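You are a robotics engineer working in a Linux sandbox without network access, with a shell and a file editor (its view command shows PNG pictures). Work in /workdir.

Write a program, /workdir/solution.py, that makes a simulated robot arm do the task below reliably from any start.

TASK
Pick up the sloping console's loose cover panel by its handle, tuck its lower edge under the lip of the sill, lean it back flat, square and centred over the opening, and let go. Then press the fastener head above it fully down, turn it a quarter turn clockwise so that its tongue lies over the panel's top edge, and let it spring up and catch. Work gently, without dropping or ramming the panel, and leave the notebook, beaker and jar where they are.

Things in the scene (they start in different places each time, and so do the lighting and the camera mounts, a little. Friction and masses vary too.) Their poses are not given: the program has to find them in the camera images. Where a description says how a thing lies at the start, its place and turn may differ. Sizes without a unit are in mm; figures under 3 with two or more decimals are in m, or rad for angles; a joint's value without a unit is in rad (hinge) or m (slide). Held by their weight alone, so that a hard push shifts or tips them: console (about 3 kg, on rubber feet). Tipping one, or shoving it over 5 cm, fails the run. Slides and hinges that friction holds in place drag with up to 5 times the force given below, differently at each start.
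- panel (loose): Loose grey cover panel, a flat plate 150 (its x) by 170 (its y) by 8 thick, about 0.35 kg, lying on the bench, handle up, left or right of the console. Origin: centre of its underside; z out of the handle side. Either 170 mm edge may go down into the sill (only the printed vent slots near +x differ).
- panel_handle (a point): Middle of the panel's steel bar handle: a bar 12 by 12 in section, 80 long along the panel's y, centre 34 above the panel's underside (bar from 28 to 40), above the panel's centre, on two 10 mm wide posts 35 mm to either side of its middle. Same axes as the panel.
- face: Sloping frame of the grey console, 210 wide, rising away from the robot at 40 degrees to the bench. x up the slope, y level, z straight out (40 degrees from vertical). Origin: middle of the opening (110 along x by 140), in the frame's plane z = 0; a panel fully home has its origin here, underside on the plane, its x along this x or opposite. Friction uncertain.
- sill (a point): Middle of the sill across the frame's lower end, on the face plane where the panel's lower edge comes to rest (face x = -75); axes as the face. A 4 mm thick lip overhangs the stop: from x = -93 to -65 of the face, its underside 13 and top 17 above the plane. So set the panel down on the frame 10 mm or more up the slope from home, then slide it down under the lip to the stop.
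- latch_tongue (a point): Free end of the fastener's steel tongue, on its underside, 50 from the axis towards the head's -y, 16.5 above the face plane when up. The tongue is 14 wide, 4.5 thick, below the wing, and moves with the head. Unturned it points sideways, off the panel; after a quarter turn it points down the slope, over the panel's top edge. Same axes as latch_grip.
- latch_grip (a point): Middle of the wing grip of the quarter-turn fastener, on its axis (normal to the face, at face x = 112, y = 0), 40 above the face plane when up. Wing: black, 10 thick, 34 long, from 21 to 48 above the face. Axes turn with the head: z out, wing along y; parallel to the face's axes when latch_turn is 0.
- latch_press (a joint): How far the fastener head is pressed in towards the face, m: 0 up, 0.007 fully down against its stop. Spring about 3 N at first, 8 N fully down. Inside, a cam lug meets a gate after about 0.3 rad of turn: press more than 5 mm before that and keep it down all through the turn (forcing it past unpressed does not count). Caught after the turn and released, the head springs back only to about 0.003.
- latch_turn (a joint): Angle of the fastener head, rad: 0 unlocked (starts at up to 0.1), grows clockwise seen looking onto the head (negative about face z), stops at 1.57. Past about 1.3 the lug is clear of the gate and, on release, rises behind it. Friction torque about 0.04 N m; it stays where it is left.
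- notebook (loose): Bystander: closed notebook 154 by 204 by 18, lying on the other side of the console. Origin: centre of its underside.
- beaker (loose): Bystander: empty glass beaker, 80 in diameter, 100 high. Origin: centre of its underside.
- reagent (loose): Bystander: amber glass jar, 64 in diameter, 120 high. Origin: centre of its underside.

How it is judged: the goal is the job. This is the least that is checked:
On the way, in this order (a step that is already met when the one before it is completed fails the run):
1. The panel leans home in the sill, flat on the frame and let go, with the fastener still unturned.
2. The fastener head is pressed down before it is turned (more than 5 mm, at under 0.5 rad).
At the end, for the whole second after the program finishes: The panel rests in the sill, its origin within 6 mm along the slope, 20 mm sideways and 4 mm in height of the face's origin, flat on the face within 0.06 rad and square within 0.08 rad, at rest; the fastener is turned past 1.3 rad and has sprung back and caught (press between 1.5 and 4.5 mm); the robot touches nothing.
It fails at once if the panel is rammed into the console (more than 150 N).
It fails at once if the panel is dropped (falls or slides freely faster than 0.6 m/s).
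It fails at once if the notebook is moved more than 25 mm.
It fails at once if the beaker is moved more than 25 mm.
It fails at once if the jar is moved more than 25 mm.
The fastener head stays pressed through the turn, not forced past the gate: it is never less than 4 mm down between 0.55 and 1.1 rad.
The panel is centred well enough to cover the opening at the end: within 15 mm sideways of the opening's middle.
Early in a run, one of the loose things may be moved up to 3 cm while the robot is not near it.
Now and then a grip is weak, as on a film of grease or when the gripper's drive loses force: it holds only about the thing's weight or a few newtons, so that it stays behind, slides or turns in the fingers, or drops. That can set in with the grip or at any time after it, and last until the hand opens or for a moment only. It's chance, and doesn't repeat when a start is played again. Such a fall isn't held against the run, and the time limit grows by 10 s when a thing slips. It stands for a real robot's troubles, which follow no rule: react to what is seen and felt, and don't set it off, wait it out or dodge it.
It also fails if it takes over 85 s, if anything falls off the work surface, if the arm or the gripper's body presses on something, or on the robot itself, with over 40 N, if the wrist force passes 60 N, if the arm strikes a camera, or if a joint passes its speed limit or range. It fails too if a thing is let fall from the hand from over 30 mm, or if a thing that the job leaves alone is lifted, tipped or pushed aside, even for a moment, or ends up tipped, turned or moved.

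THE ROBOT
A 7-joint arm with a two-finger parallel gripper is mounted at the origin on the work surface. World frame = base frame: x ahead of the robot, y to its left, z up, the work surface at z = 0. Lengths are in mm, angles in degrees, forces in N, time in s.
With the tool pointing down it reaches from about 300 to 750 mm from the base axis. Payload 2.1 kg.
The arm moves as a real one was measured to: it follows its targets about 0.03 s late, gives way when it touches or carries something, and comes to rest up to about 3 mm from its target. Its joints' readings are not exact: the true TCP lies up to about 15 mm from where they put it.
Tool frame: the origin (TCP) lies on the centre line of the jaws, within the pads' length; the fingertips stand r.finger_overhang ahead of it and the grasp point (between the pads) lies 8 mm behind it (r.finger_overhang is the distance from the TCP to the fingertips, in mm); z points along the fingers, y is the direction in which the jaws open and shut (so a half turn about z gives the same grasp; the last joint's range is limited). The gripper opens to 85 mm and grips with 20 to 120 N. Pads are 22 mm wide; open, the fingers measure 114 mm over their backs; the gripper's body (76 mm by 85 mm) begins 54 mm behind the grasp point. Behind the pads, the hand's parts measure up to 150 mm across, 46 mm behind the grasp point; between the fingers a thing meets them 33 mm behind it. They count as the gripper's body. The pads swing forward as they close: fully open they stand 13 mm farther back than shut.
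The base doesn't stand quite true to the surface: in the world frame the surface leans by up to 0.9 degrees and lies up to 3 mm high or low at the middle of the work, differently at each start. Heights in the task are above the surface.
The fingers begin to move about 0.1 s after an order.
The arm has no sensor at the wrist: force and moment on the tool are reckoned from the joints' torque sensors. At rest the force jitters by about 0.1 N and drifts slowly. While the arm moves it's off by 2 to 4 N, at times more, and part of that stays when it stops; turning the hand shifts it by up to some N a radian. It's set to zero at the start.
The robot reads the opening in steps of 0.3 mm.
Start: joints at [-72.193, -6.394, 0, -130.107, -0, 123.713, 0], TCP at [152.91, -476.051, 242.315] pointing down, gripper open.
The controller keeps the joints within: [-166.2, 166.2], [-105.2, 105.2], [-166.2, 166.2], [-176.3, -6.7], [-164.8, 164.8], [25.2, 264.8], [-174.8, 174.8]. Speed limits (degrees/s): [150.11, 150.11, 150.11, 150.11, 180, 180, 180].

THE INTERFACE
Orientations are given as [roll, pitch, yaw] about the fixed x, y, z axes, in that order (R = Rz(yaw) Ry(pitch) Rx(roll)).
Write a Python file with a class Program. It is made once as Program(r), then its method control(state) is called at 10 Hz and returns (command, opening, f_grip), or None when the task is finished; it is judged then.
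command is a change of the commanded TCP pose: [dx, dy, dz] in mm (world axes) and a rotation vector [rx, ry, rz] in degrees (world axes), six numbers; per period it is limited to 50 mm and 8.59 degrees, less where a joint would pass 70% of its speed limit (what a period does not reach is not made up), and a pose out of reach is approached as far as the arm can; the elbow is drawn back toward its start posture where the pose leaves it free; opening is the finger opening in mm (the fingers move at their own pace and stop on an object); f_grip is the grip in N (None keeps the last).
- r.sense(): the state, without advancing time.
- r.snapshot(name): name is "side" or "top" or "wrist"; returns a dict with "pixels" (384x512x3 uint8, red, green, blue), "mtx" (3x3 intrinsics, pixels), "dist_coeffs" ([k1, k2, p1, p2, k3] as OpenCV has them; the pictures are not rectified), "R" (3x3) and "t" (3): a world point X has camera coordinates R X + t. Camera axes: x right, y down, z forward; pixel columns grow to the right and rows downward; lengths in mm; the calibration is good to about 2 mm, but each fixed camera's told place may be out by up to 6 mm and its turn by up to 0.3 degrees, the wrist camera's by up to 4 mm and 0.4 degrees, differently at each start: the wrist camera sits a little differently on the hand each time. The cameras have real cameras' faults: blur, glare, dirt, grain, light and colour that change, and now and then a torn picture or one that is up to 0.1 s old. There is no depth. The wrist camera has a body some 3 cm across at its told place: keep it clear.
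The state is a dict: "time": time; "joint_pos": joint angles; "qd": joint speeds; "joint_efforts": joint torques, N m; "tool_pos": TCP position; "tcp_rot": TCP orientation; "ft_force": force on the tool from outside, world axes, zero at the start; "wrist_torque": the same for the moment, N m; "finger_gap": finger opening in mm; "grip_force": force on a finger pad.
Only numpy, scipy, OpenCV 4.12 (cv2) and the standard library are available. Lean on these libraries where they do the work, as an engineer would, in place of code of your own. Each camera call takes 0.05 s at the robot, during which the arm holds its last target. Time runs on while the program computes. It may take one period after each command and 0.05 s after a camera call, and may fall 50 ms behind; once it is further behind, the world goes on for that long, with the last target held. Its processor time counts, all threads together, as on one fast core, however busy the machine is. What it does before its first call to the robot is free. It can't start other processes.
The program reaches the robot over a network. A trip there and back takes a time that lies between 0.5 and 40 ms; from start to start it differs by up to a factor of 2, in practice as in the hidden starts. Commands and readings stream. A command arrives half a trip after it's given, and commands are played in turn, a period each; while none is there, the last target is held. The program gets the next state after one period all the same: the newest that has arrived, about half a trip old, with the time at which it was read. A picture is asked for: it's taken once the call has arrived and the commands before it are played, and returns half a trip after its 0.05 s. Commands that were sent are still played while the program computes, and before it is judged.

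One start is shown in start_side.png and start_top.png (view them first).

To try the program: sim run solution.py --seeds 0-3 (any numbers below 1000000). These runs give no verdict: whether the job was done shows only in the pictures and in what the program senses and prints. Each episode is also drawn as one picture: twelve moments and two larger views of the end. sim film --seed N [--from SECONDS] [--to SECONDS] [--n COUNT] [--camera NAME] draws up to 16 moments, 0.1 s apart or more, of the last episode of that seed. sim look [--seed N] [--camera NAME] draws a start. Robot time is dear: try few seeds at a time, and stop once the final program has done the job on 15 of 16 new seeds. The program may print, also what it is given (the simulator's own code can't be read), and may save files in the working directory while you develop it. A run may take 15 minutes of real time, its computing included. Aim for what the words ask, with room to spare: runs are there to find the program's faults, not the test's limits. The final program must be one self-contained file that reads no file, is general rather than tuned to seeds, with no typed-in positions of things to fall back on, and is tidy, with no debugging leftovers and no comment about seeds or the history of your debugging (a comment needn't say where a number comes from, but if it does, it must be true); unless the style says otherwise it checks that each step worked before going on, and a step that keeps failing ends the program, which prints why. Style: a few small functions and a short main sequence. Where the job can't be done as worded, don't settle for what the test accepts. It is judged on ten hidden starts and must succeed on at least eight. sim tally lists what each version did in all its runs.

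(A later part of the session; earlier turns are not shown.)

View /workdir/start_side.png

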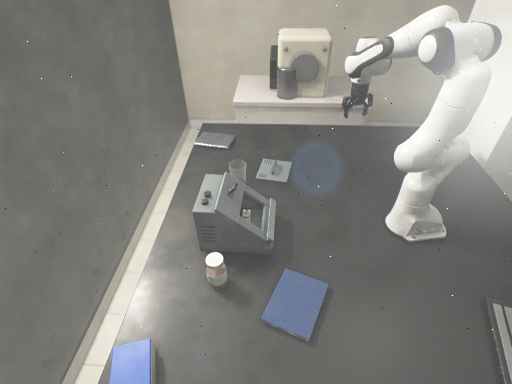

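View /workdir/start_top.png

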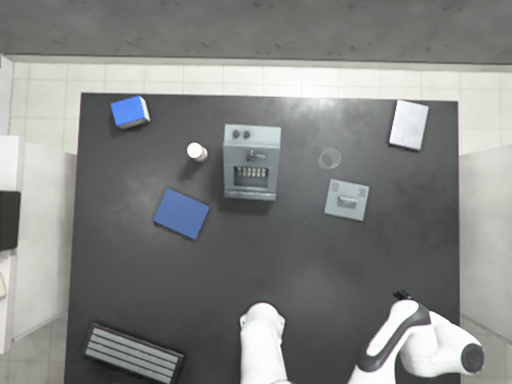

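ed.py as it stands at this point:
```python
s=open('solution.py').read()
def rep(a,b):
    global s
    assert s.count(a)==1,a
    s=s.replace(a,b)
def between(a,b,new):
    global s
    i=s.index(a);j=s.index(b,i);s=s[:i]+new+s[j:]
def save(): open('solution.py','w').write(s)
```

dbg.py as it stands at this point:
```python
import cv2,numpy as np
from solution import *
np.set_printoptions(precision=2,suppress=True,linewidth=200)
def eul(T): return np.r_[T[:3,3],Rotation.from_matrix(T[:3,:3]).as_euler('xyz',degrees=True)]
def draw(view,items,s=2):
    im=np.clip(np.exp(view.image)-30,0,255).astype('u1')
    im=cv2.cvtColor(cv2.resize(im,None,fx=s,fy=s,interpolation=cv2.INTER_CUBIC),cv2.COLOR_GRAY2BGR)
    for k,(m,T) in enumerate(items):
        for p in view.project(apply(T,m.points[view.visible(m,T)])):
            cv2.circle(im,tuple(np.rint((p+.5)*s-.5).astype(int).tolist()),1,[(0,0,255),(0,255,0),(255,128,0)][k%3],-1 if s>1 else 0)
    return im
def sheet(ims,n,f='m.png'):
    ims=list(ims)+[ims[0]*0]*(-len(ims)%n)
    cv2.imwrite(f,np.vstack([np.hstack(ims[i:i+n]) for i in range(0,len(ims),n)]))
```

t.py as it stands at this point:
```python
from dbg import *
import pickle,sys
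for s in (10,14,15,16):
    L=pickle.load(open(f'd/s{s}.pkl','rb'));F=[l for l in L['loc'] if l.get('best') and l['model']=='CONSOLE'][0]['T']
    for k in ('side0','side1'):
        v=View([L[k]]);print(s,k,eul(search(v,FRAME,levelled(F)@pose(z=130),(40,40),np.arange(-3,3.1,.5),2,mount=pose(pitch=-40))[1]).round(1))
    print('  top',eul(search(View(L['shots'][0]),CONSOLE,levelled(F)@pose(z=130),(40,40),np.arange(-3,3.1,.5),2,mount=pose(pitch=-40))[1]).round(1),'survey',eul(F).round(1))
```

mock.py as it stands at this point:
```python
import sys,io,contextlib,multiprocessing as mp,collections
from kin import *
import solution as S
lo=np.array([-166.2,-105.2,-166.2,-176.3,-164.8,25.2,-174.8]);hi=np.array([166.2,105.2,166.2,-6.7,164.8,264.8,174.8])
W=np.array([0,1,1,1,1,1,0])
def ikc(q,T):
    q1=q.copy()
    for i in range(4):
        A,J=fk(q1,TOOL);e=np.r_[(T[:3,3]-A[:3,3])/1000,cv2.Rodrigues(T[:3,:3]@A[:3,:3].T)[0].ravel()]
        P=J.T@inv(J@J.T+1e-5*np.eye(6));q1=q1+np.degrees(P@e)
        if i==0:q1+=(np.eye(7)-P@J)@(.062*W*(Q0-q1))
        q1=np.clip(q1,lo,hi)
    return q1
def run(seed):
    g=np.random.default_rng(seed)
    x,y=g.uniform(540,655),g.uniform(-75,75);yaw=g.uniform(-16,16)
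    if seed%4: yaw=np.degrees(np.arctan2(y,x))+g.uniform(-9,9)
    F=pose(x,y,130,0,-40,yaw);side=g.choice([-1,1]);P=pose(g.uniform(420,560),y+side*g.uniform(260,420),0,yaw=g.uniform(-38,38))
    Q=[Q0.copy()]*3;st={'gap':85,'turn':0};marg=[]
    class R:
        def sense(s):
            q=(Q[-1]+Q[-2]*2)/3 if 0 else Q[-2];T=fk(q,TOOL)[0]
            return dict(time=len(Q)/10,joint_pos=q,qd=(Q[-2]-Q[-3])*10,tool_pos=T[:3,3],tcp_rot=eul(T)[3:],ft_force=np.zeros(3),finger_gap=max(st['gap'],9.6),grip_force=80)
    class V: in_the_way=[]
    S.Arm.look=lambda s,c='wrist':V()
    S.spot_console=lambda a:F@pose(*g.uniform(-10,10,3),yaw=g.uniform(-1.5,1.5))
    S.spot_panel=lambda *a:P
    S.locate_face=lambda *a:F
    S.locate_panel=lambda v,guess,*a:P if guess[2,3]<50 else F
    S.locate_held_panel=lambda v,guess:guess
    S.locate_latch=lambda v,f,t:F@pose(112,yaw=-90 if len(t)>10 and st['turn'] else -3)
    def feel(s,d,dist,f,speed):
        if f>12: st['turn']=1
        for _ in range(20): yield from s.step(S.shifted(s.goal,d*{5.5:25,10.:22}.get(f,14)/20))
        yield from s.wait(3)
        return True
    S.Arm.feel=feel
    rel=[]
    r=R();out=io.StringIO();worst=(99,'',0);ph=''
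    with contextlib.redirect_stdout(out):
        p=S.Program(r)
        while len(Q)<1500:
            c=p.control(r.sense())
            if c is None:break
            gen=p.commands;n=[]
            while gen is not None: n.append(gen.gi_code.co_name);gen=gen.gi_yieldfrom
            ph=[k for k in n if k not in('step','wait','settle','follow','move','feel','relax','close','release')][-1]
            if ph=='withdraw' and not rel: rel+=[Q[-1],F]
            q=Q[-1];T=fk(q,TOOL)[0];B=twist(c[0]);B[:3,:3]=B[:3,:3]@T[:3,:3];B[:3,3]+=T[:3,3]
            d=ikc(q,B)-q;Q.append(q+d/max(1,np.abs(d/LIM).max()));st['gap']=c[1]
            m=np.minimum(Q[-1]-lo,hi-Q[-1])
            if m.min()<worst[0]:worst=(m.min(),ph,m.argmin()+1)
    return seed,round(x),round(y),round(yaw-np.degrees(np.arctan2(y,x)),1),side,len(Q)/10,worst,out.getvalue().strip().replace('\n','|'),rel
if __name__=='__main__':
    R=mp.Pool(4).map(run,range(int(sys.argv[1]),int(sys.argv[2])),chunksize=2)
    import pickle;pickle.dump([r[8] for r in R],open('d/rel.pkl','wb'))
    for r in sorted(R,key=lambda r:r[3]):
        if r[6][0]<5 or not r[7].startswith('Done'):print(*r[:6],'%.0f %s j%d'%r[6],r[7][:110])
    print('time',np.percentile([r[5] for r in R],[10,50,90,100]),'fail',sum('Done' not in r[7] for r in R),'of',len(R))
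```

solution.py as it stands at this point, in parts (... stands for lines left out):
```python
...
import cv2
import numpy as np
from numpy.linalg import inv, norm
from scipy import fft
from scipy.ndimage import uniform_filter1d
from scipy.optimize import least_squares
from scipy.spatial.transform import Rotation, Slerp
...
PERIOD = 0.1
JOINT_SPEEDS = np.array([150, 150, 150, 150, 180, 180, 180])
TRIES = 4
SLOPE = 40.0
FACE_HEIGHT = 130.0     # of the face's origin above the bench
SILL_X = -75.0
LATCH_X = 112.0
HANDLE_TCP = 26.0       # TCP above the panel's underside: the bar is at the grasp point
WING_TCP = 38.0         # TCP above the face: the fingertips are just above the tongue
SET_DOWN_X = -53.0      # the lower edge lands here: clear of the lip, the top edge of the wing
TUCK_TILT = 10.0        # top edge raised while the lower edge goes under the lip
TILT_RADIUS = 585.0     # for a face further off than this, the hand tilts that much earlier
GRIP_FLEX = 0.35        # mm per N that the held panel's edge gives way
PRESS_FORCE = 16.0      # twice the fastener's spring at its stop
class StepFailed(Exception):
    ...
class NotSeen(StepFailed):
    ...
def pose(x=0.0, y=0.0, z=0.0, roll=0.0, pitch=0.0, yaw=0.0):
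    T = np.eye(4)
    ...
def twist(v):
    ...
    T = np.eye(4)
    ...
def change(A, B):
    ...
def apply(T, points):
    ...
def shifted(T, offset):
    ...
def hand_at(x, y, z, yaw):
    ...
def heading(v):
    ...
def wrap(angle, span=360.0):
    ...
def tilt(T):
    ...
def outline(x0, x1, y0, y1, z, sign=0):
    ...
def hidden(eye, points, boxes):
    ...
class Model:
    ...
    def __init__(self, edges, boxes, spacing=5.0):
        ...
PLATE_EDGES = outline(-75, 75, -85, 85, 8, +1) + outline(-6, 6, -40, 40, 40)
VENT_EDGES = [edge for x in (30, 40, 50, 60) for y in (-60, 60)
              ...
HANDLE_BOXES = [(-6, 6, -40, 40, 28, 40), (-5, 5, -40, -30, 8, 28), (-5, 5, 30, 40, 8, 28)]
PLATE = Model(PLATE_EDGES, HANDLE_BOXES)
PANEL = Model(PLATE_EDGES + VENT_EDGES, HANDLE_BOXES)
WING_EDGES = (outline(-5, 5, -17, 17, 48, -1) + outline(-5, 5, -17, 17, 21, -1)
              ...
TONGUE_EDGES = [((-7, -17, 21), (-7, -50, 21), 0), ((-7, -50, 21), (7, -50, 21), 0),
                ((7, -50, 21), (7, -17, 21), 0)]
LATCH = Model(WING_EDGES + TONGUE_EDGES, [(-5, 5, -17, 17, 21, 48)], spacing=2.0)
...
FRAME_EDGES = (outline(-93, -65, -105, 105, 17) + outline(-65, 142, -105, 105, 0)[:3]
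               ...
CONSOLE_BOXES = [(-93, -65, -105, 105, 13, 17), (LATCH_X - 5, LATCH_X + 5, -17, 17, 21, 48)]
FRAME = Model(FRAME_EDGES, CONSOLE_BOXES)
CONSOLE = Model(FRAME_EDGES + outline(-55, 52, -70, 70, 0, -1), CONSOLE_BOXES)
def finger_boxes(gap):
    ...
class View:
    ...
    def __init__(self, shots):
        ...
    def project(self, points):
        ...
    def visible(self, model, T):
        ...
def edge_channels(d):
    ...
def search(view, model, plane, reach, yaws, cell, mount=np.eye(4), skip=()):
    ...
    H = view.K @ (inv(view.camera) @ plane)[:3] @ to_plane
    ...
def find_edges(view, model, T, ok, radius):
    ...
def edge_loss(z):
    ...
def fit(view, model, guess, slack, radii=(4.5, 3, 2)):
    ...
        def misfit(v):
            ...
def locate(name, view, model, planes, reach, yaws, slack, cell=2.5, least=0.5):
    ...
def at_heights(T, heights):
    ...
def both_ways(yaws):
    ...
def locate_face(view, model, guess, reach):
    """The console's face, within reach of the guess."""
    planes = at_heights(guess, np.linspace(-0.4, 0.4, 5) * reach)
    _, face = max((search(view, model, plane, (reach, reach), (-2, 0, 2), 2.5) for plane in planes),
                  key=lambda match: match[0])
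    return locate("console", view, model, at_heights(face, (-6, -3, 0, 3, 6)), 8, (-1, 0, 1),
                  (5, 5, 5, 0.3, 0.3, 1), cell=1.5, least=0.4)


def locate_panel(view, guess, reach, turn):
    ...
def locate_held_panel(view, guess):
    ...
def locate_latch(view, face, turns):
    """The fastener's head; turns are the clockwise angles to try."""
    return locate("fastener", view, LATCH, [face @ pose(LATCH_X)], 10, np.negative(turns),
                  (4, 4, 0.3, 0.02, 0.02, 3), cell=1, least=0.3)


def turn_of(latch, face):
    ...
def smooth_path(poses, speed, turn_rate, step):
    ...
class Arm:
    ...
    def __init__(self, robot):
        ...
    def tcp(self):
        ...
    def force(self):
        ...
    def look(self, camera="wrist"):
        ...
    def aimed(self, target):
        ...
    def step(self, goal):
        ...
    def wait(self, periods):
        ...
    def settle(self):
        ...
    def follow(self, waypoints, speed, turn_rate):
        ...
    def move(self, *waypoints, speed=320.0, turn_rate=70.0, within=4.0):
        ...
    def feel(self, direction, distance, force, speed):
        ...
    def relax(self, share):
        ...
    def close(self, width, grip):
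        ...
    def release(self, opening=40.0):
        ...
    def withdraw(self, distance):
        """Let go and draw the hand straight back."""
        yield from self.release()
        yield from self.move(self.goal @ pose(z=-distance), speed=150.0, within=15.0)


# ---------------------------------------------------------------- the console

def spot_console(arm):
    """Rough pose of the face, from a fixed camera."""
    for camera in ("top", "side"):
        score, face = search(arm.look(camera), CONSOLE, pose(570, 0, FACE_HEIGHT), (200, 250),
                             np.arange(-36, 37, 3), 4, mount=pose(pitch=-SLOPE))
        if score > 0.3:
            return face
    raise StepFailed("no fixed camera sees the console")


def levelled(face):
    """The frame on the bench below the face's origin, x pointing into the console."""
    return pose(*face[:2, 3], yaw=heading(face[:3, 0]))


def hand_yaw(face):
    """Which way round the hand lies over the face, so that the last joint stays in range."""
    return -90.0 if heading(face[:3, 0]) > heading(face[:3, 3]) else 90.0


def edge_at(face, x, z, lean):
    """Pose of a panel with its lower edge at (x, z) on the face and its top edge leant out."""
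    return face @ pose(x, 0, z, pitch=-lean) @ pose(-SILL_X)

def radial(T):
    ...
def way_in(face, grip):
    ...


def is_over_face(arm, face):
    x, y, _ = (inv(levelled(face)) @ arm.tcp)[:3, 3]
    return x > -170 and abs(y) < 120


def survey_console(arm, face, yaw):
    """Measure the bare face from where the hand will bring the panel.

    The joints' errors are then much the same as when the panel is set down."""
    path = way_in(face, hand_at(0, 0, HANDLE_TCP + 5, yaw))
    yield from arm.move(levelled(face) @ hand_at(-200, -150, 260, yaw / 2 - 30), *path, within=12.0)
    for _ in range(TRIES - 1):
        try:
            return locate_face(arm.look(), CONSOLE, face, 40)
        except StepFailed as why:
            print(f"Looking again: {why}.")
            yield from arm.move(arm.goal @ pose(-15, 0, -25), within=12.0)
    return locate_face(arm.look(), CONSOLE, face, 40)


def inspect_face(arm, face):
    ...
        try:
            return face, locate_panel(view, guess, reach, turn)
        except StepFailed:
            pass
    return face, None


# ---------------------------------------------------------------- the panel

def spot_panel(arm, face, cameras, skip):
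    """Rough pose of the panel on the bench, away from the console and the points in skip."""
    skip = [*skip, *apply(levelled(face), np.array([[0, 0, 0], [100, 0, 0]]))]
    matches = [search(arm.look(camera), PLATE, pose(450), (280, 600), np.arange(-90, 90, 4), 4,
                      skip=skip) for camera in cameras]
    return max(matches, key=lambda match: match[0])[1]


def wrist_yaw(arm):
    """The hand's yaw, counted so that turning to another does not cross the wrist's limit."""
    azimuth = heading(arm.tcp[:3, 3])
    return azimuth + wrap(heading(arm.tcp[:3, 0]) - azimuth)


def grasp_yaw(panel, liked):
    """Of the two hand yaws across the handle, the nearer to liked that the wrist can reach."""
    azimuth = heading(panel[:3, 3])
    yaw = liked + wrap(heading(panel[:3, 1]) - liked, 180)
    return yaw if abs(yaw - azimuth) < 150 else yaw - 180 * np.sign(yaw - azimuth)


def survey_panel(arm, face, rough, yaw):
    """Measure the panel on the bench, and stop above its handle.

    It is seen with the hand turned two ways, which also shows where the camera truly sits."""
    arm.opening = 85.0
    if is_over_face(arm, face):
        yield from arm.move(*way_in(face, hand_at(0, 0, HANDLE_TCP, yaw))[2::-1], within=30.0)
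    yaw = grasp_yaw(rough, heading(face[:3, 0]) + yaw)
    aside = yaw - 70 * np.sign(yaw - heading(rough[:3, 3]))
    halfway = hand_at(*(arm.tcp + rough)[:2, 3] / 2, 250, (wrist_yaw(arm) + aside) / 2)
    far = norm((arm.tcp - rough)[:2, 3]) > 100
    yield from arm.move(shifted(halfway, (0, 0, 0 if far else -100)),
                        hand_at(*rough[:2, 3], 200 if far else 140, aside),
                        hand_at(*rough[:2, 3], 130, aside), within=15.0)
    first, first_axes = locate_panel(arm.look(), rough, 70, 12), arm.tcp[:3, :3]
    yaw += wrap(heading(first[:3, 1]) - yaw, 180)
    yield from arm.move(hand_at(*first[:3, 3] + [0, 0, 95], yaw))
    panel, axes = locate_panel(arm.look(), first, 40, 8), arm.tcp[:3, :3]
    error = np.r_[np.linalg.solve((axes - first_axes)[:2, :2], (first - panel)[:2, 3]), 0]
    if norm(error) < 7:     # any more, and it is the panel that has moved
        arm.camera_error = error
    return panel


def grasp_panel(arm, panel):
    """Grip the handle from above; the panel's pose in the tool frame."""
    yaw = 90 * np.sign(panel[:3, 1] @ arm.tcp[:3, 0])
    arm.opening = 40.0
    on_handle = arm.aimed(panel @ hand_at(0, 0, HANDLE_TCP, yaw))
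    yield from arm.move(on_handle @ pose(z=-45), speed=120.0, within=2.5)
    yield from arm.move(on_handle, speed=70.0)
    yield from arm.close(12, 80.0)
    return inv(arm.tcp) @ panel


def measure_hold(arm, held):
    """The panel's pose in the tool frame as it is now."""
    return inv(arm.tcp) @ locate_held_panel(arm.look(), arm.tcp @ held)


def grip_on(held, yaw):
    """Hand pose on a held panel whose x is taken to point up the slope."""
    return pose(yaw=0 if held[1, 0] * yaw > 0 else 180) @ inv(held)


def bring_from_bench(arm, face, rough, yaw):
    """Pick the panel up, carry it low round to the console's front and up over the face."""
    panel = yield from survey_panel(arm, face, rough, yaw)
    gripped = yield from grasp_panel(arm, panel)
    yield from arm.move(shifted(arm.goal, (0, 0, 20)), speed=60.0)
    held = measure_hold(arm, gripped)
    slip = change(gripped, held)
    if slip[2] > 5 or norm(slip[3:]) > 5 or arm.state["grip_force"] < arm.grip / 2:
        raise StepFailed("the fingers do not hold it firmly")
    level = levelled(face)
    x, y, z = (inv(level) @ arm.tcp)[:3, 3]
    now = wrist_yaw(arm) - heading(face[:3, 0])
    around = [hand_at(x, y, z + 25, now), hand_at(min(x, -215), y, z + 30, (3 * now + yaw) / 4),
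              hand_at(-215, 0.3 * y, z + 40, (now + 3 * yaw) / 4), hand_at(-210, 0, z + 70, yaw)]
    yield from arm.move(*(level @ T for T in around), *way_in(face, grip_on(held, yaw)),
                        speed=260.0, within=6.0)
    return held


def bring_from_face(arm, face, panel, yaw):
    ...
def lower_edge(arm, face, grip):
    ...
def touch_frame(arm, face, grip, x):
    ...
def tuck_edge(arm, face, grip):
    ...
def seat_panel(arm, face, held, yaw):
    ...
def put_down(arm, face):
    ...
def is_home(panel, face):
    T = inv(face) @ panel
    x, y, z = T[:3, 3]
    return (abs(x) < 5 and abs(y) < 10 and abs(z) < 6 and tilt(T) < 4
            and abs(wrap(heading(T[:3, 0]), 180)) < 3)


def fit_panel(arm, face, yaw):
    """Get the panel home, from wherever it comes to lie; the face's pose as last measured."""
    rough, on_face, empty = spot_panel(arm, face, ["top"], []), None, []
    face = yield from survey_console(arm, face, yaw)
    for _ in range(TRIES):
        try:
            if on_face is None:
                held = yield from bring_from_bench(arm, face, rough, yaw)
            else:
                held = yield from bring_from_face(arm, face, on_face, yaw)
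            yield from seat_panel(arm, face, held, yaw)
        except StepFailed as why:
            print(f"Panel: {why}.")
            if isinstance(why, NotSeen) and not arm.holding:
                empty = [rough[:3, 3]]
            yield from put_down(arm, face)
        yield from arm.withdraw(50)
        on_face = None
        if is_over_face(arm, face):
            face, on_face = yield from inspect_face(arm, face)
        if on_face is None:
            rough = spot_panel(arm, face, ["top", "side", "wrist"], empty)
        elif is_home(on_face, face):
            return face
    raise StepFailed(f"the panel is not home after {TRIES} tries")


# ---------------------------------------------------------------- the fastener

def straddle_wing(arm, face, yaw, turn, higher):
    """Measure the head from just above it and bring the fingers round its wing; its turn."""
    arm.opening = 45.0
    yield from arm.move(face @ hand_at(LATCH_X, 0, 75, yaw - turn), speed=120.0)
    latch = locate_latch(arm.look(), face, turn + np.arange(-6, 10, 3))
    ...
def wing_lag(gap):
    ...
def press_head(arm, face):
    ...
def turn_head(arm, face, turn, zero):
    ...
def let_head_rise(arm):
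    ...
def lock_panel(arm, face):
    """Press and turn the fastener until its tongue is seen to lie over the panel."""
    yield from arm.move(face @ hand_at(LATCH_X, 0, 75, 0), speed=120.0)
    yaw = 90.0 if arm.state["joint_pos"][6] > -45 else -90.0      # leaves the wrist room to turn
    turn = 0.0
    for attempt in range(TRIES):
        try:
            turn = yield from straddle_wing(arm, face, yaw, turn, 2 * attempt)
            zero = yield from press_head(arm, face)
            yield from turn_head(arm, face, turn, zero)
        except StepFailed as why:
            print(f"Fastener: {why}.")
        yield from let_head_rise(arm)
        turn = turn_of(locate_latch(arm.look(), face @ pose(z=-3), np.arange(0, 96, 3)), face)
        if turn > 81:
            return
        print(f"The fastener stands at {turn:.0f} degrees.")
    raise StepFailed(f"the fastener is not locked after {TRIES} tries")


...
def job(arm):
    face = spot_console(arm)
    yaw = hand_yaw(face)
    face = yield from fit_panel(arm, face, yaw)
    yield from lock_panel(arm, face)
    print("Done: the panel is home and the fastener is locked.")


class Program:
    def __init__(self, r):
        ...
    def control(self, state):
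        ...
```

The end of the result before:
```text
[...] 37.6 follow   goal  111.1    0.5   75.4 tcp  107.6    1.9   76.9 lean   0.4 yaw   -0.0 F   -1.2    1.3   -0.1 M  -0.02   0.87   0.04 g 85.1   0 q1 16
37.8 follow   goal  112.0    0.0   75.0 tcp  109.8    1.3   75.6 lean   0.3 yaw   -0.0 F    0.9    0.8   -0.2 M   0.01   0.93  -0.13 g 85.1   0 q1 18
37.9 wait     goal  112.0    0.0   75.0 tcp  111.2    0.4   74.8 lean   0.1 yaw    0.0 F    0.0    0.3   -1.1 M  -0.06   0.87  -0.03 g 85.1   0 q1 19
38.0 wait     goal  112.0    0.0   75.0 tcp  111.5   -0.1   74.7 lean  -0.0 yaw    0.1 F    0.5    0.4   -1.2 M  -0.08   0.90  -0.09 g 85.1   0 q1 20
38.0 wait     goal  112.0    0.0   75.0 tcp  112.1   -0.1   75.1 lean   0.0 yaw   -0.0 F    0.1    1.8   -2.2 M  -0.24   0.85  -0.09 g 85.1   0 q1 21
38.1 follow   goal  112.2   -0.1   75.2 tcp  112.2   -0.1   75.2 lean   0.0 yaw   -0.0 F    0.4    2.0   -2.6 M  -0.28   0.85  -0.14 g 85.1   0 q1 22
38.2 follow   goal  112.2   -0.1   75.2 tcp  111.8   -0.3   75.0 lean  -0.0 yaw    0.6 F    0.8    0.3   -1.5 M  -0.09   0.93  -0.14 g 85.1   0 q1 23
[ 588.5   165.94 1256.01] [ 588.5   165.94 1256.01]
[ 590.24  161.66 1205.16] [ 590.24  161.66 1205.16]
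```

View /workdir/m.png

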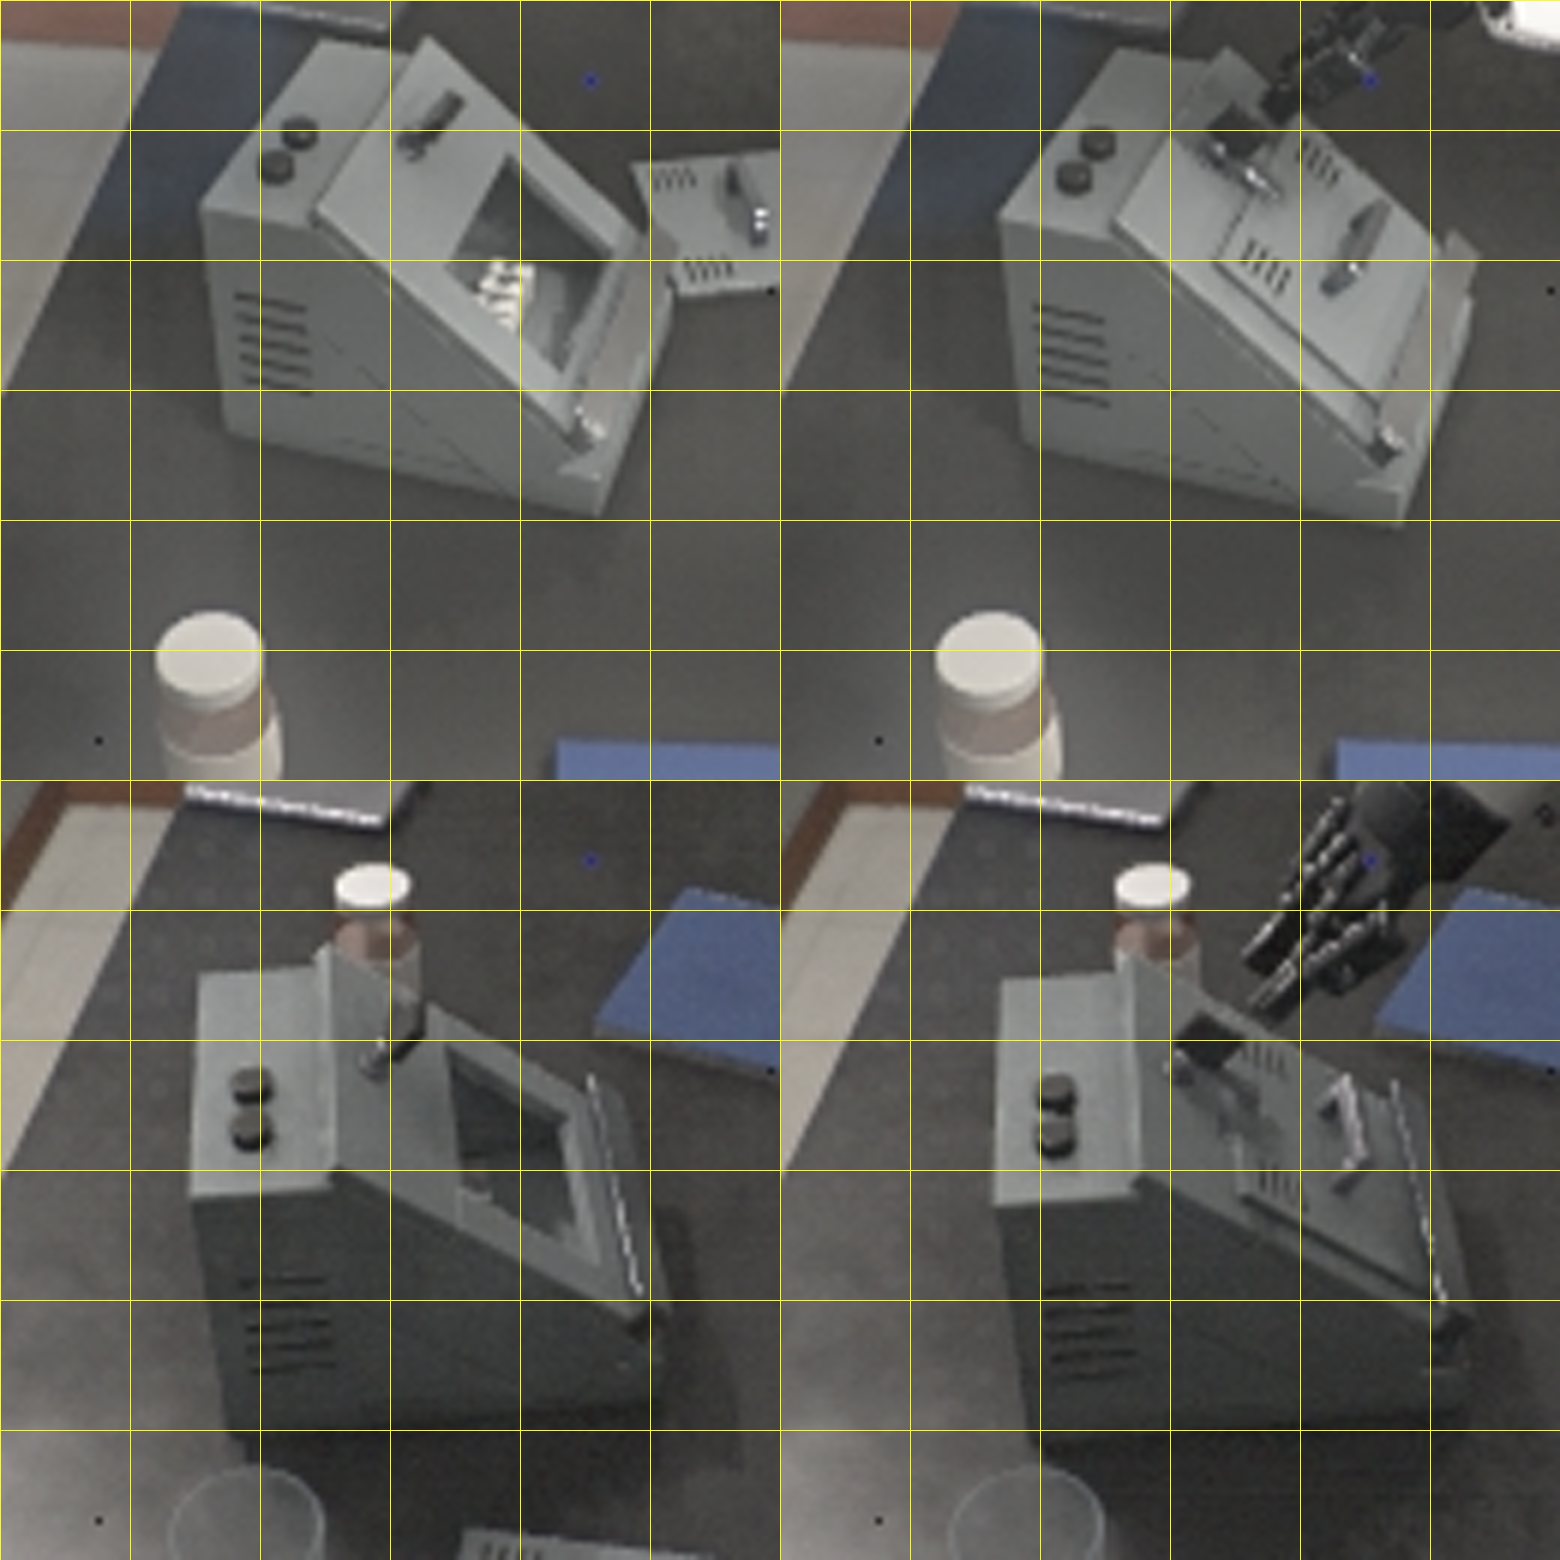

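```bash
cd /workdir; for s in 10 14; do sim film --seed $s --from 0 --to 7.5 --n 16 --camera side; done; python3 - <<'E'
import cv2,numpy as np,glob,os,pickle
for s in (10,14):
    f=max(glob.glob(f'pics/part_*_{s}.png'),key=os.path.getmtime);im=cv2.imread(f,0).astype('f4')
    fr=[im[r*225:(r+1)*225,c*300:(c+1)*300] for r in range(4) for c in range(4)]
    t=fr[0][100:140,110:135];out=[]
    for x in fr:
        w=np.eye(2,3,dtype='f4');w[:,2]=110,100
        cv2.findTransformECC(t,x,w,cv2.MOTION_TRANSLATION,(3,50,1e-4),None,3);out.append(w[0,2]-110)
    print(s,np.round(out,1))
    K=pickle.load(open(f'd/s{s}.pkl','rb'))['ticks'];print([(round(k[0]['time'],1),k[0]['tool_pos'].round().tolist(),round(float(np.linalg.norm(k[0]['ft_force'])),1)) for k in K[:55:5]])
E
```

```text
picture: /workdir/pics/part_1_10.png
picture: /workdir/pics/part_2_14.png
10 [0.  0.  0.  0.  0.  0.  0.  1.7 1.7 1.7 1.7 1.7 1.7 1.7 1.7 1.7]
[(0.1, [153.0, -475.0, 242.0], 0.1), (1.1, [205.0, -414.0, 246.0], 4.2), (1.6, [305.0, -287.0, 254.0], 4.3), (2.1, [384.0, -174.0, 257.0], 2.1), (2.6, [406.0, -111.0, 243.0], 3.1), (3.1, [429.0, -53.0, 230.0], 2.8), (3.6, [484.0, -56.0, 226.0], 1.5), (4.1, [548.0, -70.0, 213.0], 2.0), (4.6, [573.0, -73.0, 200.0], 3.8), (5.4, [558.0, -62.0, 209.0], 4.2), (5.9, [486.0, -43.0, 222.0], 4.8)]
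14 [-0.  -0.  -0.  -0.  -0.  -0.  -0.  -0.   2.1  2.1  2.2  2.1  2.1  2.1
  2.1  2.1]
[(0.1, [153.0, -475.0, 242.0], 0.1), (1.1, [208.0, -416.0, 245.0], 1.1), (1.6, [315.0, -296.0, 252.0], 0.6), (2.1, [415.0, -174.0, 257.0], 0.5), (2.6, [434.0, -31.0, 233.0], 2.3), (3.1, [488.0, 7.0, 227.0], 1.6), (3.6, [518.0, 16.0, 230.0], 2.5), (4.1, [536.0, 18.0, 219.0], 1.6), (4.6, [547.0, 20.0, 211.0], 1.3), (5.1, [552.0, 19.0, 207.0], 1.8), (5.6, [561.0, 19.0, 200.0], 2.0)]
```

```bash
cd /workdir; python3 - <<'E'
from ed import *
between("def spot_console","def levelled",'''def spot_console(arm):
    """Rough pose of the face, from a fixed camera."""
    for camera in ("top", "side"):
        view = arm.look(camera)
        score, face = search(view, CONSOLE, pose(570, 0, FACE_HEIGHT), (200, 250),
                             np.arange(-36, 37, 3), 4, mount=pose(pitch=-SLOPE))
        if score > 0.3:
            return spot_console_near(view, face)
    raise NotSeen("no fixed camera sees the console")


def spot_console_near(view, face):
    """The face's pose in a fixed camera's view, or the given pose if the view is blocked."""
    score, found = search(view, CONSOLE, levelled(face) @ pose(z=FACE_HEIGHT), (45, 45),
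                          np.arange(-4, 5), 2, mount=pose(pitch=-SLOPE))
    return found if score > 0.2 else face


''')
between("def survey_console","# ---------------------------------------------------------------- the panel",'''def wrist_yaw(arm):
    """The hand's yaw, counted so that turning to another does not cross the wrist's limit."""
    azimuth = heading(arm.tcp[:3, 3])
    return azimuth + wrap(heading(arm.tcp[:3, 0]) - azimuth)


def hop(arm, place, yaw):
    """Waypoints towards a place and a yaw, high above the things on the bench."""
    start, end = np.r_[arm.tcp[:2, 3], wrist_yaw(arm)], np.r_[place[:2, 3], yaw]
    height = min(130 + norm((end - start)[:2]), 250)
    return [hand_at(x, y, height, turn) for x, y, turn in np.linspace(start, end, 7)[1::2]]


def survey_console(arm, face, yaw):
    """Measure the bare face from where the hand will bring the panel.

    The joints' errors are then much the same as when the panel is set down."""
    path = way_in(face, hand_at(0, 0, HANDLE_TCP + 5, yaw))
    yield from arm.move(*hop(arm, path[0], heading(path[0][:3, 3]) + yaw), *path, within=12.0)
    for _ in range(TRIES - 1):
        try:
            return locate_face(arm.look(), CONSOLE, face, 55)
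        except NotSeen as why:
            print(f"Looking again: {why}.")
            yield from arm.move(arm.goal @ pose(-15, 0, -20), within=12.0)
    return locate_face(arm.look(), CONSOLE, face, 55)


def remeasure_face(view, face):
    """The face as seen from a new posture of the arm, in which the joints' errors differ."""
    try:
        return locate_face(view, FRAME, face, 18)
    except NotSeen as why:
        print(f"Keeping to the last measurement: {why}.")
        return face


def inspect_face(arm, face):
    """Look the face over; its pose, and the panel's, or None if the panel is not on it."""
    arm.opening = 85.0
    off_singularity = face @ pose(35, 0, 110, pitch=-8) @ hand_at(0, 0, 0, 0)
    yield from arm.move(off_singularity, speed=120.0, within=10.0)
    view = arm.look()
    face = remeasure_face(view, face)
    view.in_the_way.append((face, CONSOLE_BOXES))
    on_the_lip = edge_at(face, -90, 17, -6)
    for guess, reach, turn in ((face, 25, 8), (on_the_lip, 60, 32)):
        with suppress(NotSeen):
            return face, locate_panel(view, guess, reach, turn)
    return face, None


''')
rep('import cv2\n','from contextlib import suppress\n\nimport cv2\n')
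i=s.index("def wrist_yaw",s.index("def spot_panel"));j=s.index("def grasp_yaw")
import ed; ed.s=ed.s
E
python3 - <<'E'
import ed
from ed import rep,between,save
between("def spot_console","def levelled",'''def spot_console(arm):
    """Rough pose of the face, from a fixed camera."""
    for camera in ("top", "side"):
        view = arm.look(camera)
        score, face = search(view, CONSOLE, pose(570, 0, FACE_HEIGHT), (200, 250),
                             np.arange(-36, 37, 3), 4, mount=pose(pitch=-SLOPE))
        if score > 0.3:
            return spot_console_near(view, face)
    raise NotSeen("no fixed camera sees the console")


def spot_console_near(view, face):
    """The face's pose in a fixed camera's view, or the given pose if the view is blocked."""
    score, found = search(view, CONSOLE, levelled(face) @ pose(z=FACE_HEIGHT), (45, 45),
                          np.arange(-4, 5), 2, mount=pose(pitch=-SLOPE))
    return found if score > 0.2 else face


''')
between("def wrist_yaw","def grasp_yaw","")
between("def survey_console","# ---------------------------------------------------------------- the panel",'''def wrist_yaw(arm):
    """The hand's yaw, counted so that turning to another does not cross the wrist's limit."""
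    azimuth = heading(arm.tcp[:3, 3])
    return azimuth + wrap(heading(arm.tcp[:3, 0]) - azimuth)


def hop(arm, place, yaw):
    """Waypoints towards a place and a yaw, high above the things on the bench."""
    start, end = np.r_[arm.tcp[:2, 3], wrist_yaw(arm)], np.r_[place[:2, 3], yaw]
    height = min(130 + norm((end - start)[:2]), 250)
    return [hand_at(x, y, height, turn) for x, y, turn in np.linspace(start, end, 7)[1::2]]


def survey_console(arm, face, yaw):
    """Measure the bare face from where the hand will bring the panel.

    The joints' errors are then much the same as when the panel is set down."""
    path = way_in(face, hand_at(0, 0, HANDLE_TCP + 5, yaw))
    yield from arm.move(*hop(arm, path[0], heading(path[0][:3, 3]) + yaw), *path, within=12.0)
    for _ in range(TRIES - 1):
        try:
            return locate_face(arm.look(), CONSOLE, face, 55)
        except NotSeen as why:
            print(f"Looking again: {why}.")
            yield from arm.move(arm.goal @ pose(-15, 0, -20), within=12.0)
    return locate_face(arm.look(), CONSOLE, face, 55)


def remeasure_face(view, face):
    """The face as seen from a new posture of the arm, in which the joints' errors differ."""
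    try:
        return locate_face(view, FRAME, face, 18)
    except NotSeen as why:
        print(f"Keeping to the last measurement: {why}.")
        return face


def inspect_face(arm, face):
    """Look the face over; its pose, and the panel's, or None if the panel is not on it."""
    arm.opening = 85.0
    off_singularity = face @ pose(35, 0, 110, pitch=-8) @ hand_at(0, 0, 0, 0)
    yield from arm.move(off_singularity, speed=120.0, within=10.0)
    view = arm.look()
    face = remeasure_face(view, face)
    view.in_the_way.append((face, CONSOLE_BOXES))
    on_the_lip = edge_at(face, -90, 17, -6)
    for guess, reach, turn in ((face, 25, 8), (on_the_lip, 60, 32)):
        with suppress(NotSeen):
            return face, locate_panel(view, guess, reach, turn)
    return face, None


''')
rep('import cv2\n','from contextlib import suppress\n\nimport cv2\n')
rep("np.linspace(-0.4, 0.4, 5) * reach","np.linspace(-0.5, 0.5, 1 + round(reach / 7)) * reach")
between("    halfway = hand_at","    first, first_axes","""    yield from arm.move(*hop(arm, rough, aside), hand_at(*rough[:2, 3], 130, aside), within=15.0)
""")
rep("def bring_from_bench(arm, face, rough, yaw)","def bring_from_bench(arm, face, panel, yaw)")
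rep("""    panel = yield from survey_panel(arm, face, rough, yaw)
    gripped""","    gripped")
between("def fit_panel","# ---------------------------------------------------------------- the fastener",'''def fit_panel(arm, spotted):
    """Get the panel home, from wherever it comes to lie; the face's pose as last measured."""
    yaw = hand_yaw(spotted)
    rough, on_face, empty = spot_panel(arm, spotted, ["top"], []), None, []
    face = yield from survey_console(arm, spotted, yaw)
    for _ in range(TRIES):
        try:
            if on_face is None:
                panel = yield from survey_panel(arm, face, rough, yaw)
                before, spotted = spotted, spot_console_near(arm.look("top"), spotted)
                if norm(change(before, spotted)[:3]) > 5:
                    print("The console has moved: measuring it again.")
                    face = yield from survey_console(arm, spotted, yaw)
                    panel = yield from survey_panel(arm, face, panel, yaw)
                held = yield from bring_from_bench(arm, face, panel, yaw)
            else:
                held = yield from bring_from_face(arm, face, on_face, yaw)
            yield from seat_panel(arm, face, held, yaw)
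        except StepFailed as why:
            print(f"Panel: {why}.")
            if isinstance(why, NotSeen) and not arm.holding:
                empty = [rough[:3, 3]]
            yield from put_down(arm, face)
        yield from arm.withdraw(50)
        on_face = None
        if is_over_face(arm, face):
            face, on_face = yield from inspect_face(arm, face)
        if on_face is None:
            rough = spot_panel(arm, face, ["top", "side", "wrist"], empty)
        elif is_home(on_face, face):
            return face
    raise StepFailed(f"the panel is not home after {TRIES} tries")


''')
rep("""    face = spot_console(arm)
    yaw = hand_yaw(face)
    face = yield from fit_panel(arm, face, yaw)
""","""    face = spot_console(arm)
    face = yield from fit_panel(arm, face)
""")
rep("""    yaw = 90.0 if arm.state["joint_pos"]""","""    face = remeasure_face(arm.look(), face)
    yaw = 90.0 if arm.state["joint_pos"]""")
rep("[face @ pose(LATCH_X)], 10,","[face @ pose(LATCH_X)], 14,")
save()
E
cat > t.py <<'E'
from dbg import *
import pickle,glob,time
for f in sorted(glob.glob('d/start_*')):
    o=pickle.load(open(f,'rb'))
    class A:
        def look(s,c): return View(o[c])
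    t0=time.process_time();F=spot_console(A());t=time.process_time()-t0
    r=[search(View([x]),CONSOLE,levelled(F)@pose(7,-5,130,yaw=.4),(45,45),np.arange(-4,5),2,mount=pose(pitch=-40)) for x in o['top']]
    P=spot_panel(A(),F,['top'],[]);P2=spot_panel(A(),F,['side'],[])
    print(eul(F)[[0,1,5]],np.array([x[0] for x in r]),np.array([norm(change(F,x[1])[:3]) for x in r]),'%.2f'%t,eul(P)[[0,1,5]],eul(P2)[[0,1,5]])
E
OMP_NUM_THREADS=1 python3 t.py; sed -i 's/    S.spot_panel=/    S.spot_console_near=lambda v,f:f@pose(8) if seed%5==0 else f\n    S.spot_panel=/' mock.py; OMP_NUM_THREADS=1 python3 mock.py 300 540
```

```text
[548.  -16.1   3. ] [0.44 0.43 0.43] [1.35 1.35 1.35] 0.35 [ 454. -356.  -22.] [ 450. -352.  -26.]
[614.  12.  14.] [0.53 0.53 0.53] [1.41 1.41 1.41] 0.31 [ 494. -400.  -14.] [ 494. -412.  -14.]
[566. -60. -13.] [0.46 0.45 0.46] [1.41 1.41 1.41] 0.29 [ 470. -312.  -34.] [ 470. -300.  -30.]
[589.48  -1.93 -15.  ] [0.54 0.54 0.54] [1.35 1.35 1.35] 0.34 [ 554. -256.   26.] [ 546. -252.   26.]
[630.21   1.99  -8.  ] [0.53 0.53 0.53] [1.43 1.43 1.43] 0.32 [494. 388. -38.] [494. 384. -38.]
[612.04   4.42 -13.  ] [0.61 0.61 0.61] [1.47 1.47 1.47] 0.34 [ 514. -292.  -18.] [ 518. -292.  -18.]
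[613.79  24.01  -3.  ] [0.61 0.62 0.61] [1.41 1.41 1.41] 0.40 [518. 368. -14.] [522. 372. -14.]
[623.76  42.96  -8.  ] [0.48 0.48 0.48] [1.35 1.35 1.35] 0.31 [ 506. -304.   26.] [ 514. -296.   26.]
[624.02  23.69   8.  ] [0.61 0.61 0.61] [1.43 1.43 1.43] 0.35 [506. 352.  -6.] [502. 348.  -6.]
[602. -36.   8.] [0.44 0.43 0.43] [1.41 1.41 1.41] 0.36 [538. 388.  34.] [530. 400.  34.]
[608.04 -79.58 -11.  ] [0.61 0.61 0.61] [1.41 1.41 1.41] 0.28 [ 450. -300.   14.] [ 450. -292.   18.]
[546.  -4. -15.] [0.38 0.43 0.36] [1.35 1.35 1.35] 0.36 [414. 416.  -6.] [426. 420.  -6.]
[615.8   50.22  -7.  ] [0.44 0.41 0.43] [1.41 1.41 1.41] 0.32 [ 542. -256.  -30.] [ 530. -260.  -30.]
[570.31  13.98 -10.  ] [0.43 0.43 0.44] [1.47 1.47 1.47] 0.30 [ 566. -328.  -26.] [ 570. -344.  -26.]
[594.09  27.17  12.  ] [0.45 0.45 0.45] [1.43 1.47 1.35] 0.26 [542. 316.  -2.] [546. 312.  -2.]
[597.62  23.1  -15.  ] [0.43 0.43 0.43] [1.47 1.47 1.47] 0.17 [502. 296.  -6.] [498. 296.  -6.]
[570.  12.  -5.] [0.44 0.42 0.43] [1.47 1.43 1.43] 0.28 [ 474. -344.   26.] [ 482. -356.   26.]
[576.22 -57.8   -4.  ] [0.52 0.52 0.52] [1.43 1.43 1.43] 0.18 [442. 312.   2.] [446. 300.   2.]
[619.63  14.46 -13.  ] [0.48 0.48 0.48] [1.35 1.35 1.35] 0.13 [514. 364.  10.] [514. 368.  10.]
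[636.04  60.42 -13.  ] [0.44 0.44 0.43] [1.43 1.43 1.43] 0.17 [466. 424.   2.] [470. 420.   2.]
320 634 30 -12.2 1 52.8 14 survey_panel j4 The console has moved: measuring it again.|Done: the panel is home and the fastener is locked.
520 572 -16 -9.9 -1 52.1 9 survey_console j4 The console has moved: measuring it again.|Done: the panel is home and the fastener is locked.
413 545 -2 -7.6 1 43.6 4 survey_console j4 Done: the panel is home and the fastener is locked.
525 625 -70 -7.4 -1 52.8 14 survey_console j4 The console has moved: measuring it again.|Done: the panel is home and the fastener is locked.
450 597 -68 -6.5 -1 53.0 13 survey_console j4 The console has moved: measuring it again.|Done: the panel is home and the fastener is locked.
345 615 -16 -5.7 -1 51.8 14 survey_console j4 The console has moved: measuring it again.|Done: the panel is home and the fastener is locked.
490 574 -27 -5.6 1 51.5 11 survey_panel j4 The console has moved: measuring it again.|Done: the panel is home and the fastener is locked.
365 627 40 -5.3 -1 52.7 14 survey_console j4 The console has moved: measuring it again.|Done: the panel is home and the fastener is locked.
522 541 23 -5.1 -1 43.6 4 survey_console j4 Done: the panel is home and the fastener is locked.
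300 617 9 -4.7 1 53.1 13 survey_console j4 The console has moved: measuring it again.|Done: the panel is home and the fastener is locked.
375 647 62 -4.7 1 52.5 13 survey_console j4 The console has moved: measuring it again.|Done: the panel is home and the fastener is locked.
480 625 18 -4.5 1 52.2 14 survey_panel j4 The console has moved: measuring it again.|Done: the panel is home and the fastener is locked.
330 653 63 -4.0 -1 55.0 14 bring_from_bench j4 The console has moved: measuring it again.|Done: the panel is home and the fastener is locked.
470 593 -58 -3.8 -1 51.7 13 survey_console j4 The console has moved: measuring it again.|Done: the panel is home and the fastener is locked.
335 578 -5 -2.2 1 51.2 10 survey_console j4 The console has moved: measuring it again.|Done: the panel is home and the fastener is locked.
465 643 -50 -1.5 1 52.4 13 survey_console j4 The console has moved: measuring it again.|Done: the panel is home and the fastener is locked.
510 606 -8 -1.5 1 52.2 13 survey_console j4 The console has moved: measuring it again.|Done: the panel is home and the fastener is locked.
355 564 28 -1.0 1 50.8 10 bring_from_bench j4 The console has moved: measuring it again.|Done: the panel is home and the fastener is locked.
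410 592 57 -0.8 1 52.5 13 survey_console j4 The console has moved: measuring it again.|Done: the panel is home and the fastener is locked.
395 548 22 -0.6 1 52.1 5 survey_console j4 The console has moved: measuring it again.|Done: the panel is home and the fastener is locked.
445 600 -72 -0.4 1 51.8 14 survey_console j4 The console has moved: measuring it again.|Done: the panel is home and the fastener is locked.
500 605 53 -0.4 -1 52.0 13 survey_console j4 The console has moved: measuring it again.|Done: the panel is home and the fastener is locked.
435 628 -14 -0.1 1 51.8 13 survey_console j4 The console has moved: measuring it again.|Done: the panel is home and the fastener is locked.
390 613 64 -0.0 1 52.5 13 survey_console j4 The console has moved: measuring it again.|Done: the panel is home and the fastener is locked.
460 542 49 -0.0 1 53.0 5 survey_console j4 The console has moved: measuring it again.|Done: the panel is home and the fastener is locked.
305 622 29 0.9 1 52.9 13 survey_console j4 The console has moved: measuring it again.|Done: the panel is home and the fastener is locked.
415 628 35 0.9 -1 55.4 14 survey_console j4 The console has moved: measuring it again.|Done: the panel is home and the fastener is locked.
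530 612 -54 1.2 -1 53.1 14 survey_console j4 The console has moved: measuring it again.|Done: the panel is home and the fastener is locked.
440 652 -65 1.6 -1 52.6 14 survey_console j4 The console has moved: measuring it again.|Done: the panel is home and the fastener is locked.
485 602 -17 1.6 -1 53.8 13 survey_console j4 The console has moved: measuring it again.|Done: the panel is home and the fastener is locked.
495 611 52 1.6 1 53.9 13 survey_console j4 The console has moved: measuring it again.|Done: the panel is home and the fastener is locked.
370 636 48 2.0 1 55.2 14 survey_console j4 The console has moved: measuring it again.|Done: the panel is home and the fastener is locked.
325 594 -18 2.5 -1 53.8 13 survey_console j4 The console has moved: measuring it again.|Done: the panel is home and the fastener is locked.
535 653 -39 2.8 1 56.9 13 survey_console j4 The console has moved: measuring it again.|Done: the panel is home and the fastener is locked.
350 643 -8 3.0 1 57.1 13 survey_console j4 The console has moved: measuring it again.|Done: the panel is home and the fastener is locked.
310 600 69 3.3 -1 54.6 13 survey_console j4 The console has moved: measuring it again.|Done: the panel is home and the fastener is locked.
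425 550 -48 4.1 1 53.7 7 survey_panel j4 The console has moved: measuring it again.|Done: the panel is home and the fastener is locked.
315 630 57 4.3 -1 55.1 13 survey_console j4 The console has moved: measuring it again.|Done: the panel is home and the fastener is locked.
430 626 32 5.2 1 54.9 14 survey_console j4 The console has moved: measuring it again.|Done: the panel is home and the fastener is locked.
385 577 13 6.6 1 54.0 12 bring_from_bench j4 The console has moved: measuring it again.|Done: the panel is home and the fastener is locked.
405 642 -44 6.9 1 53.1 14 bring_from_bench j4 The console has moved: measuring it again.|Done: the panel is home and the fastener is locked.
360 646 58 7.6 -1 55.0 14 survey_console j4 The console has moved: measuring it again.|Done: the panel is home and the fastener is locked.
475 547 26 7.6 1 52.6 5 survey_console j4 The console has moved: measuring it again.|Done: the panel is home and the fastener is locked.
515 616 -61 7.9 -1 56.9 14 survey_console j4 The console has moved: measuring it again.|Done: the panel is home and the fastener is locked.
340 635 9 8.0 1 57.0 14 bring_from_bench j4 The console has moved: measuring it again.|Done: the panel is home and the fastener is locked.
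455 587 75 9.0 1 54.2 13 survey_console j4 The console has moved: measuring it again.|Done: the panel is home and the fastener is locked.
505 638 31 9.0 -1 54.1 14 survey_console j4 The console has moved: measuring it again.|Done: the panel is home and the fastener is locked.
420 629 67 9.6 -1 56.6 14 survey_console j4 The console has moved: measuring it again.|Done: the panel is home and the fastener is locked.
380 565 -71 12.4 1 54.2 10 bring_from_bench j4 The console has moved: measuring it again.|Done: the panel is home and the fastener is locked.
400 563 17 13.6 -1 53.2 9 survey_console j4 The console has moved: measuring it again.|Done: the panel is home and the fastener is locked.
488 542 -73 20.4 1 45.5 2 bring_from_bench j4 Done: the panel is home and the fastener is locked.
time [43.3  45.1  53.01 57.1 ] fail 0 of 240
```

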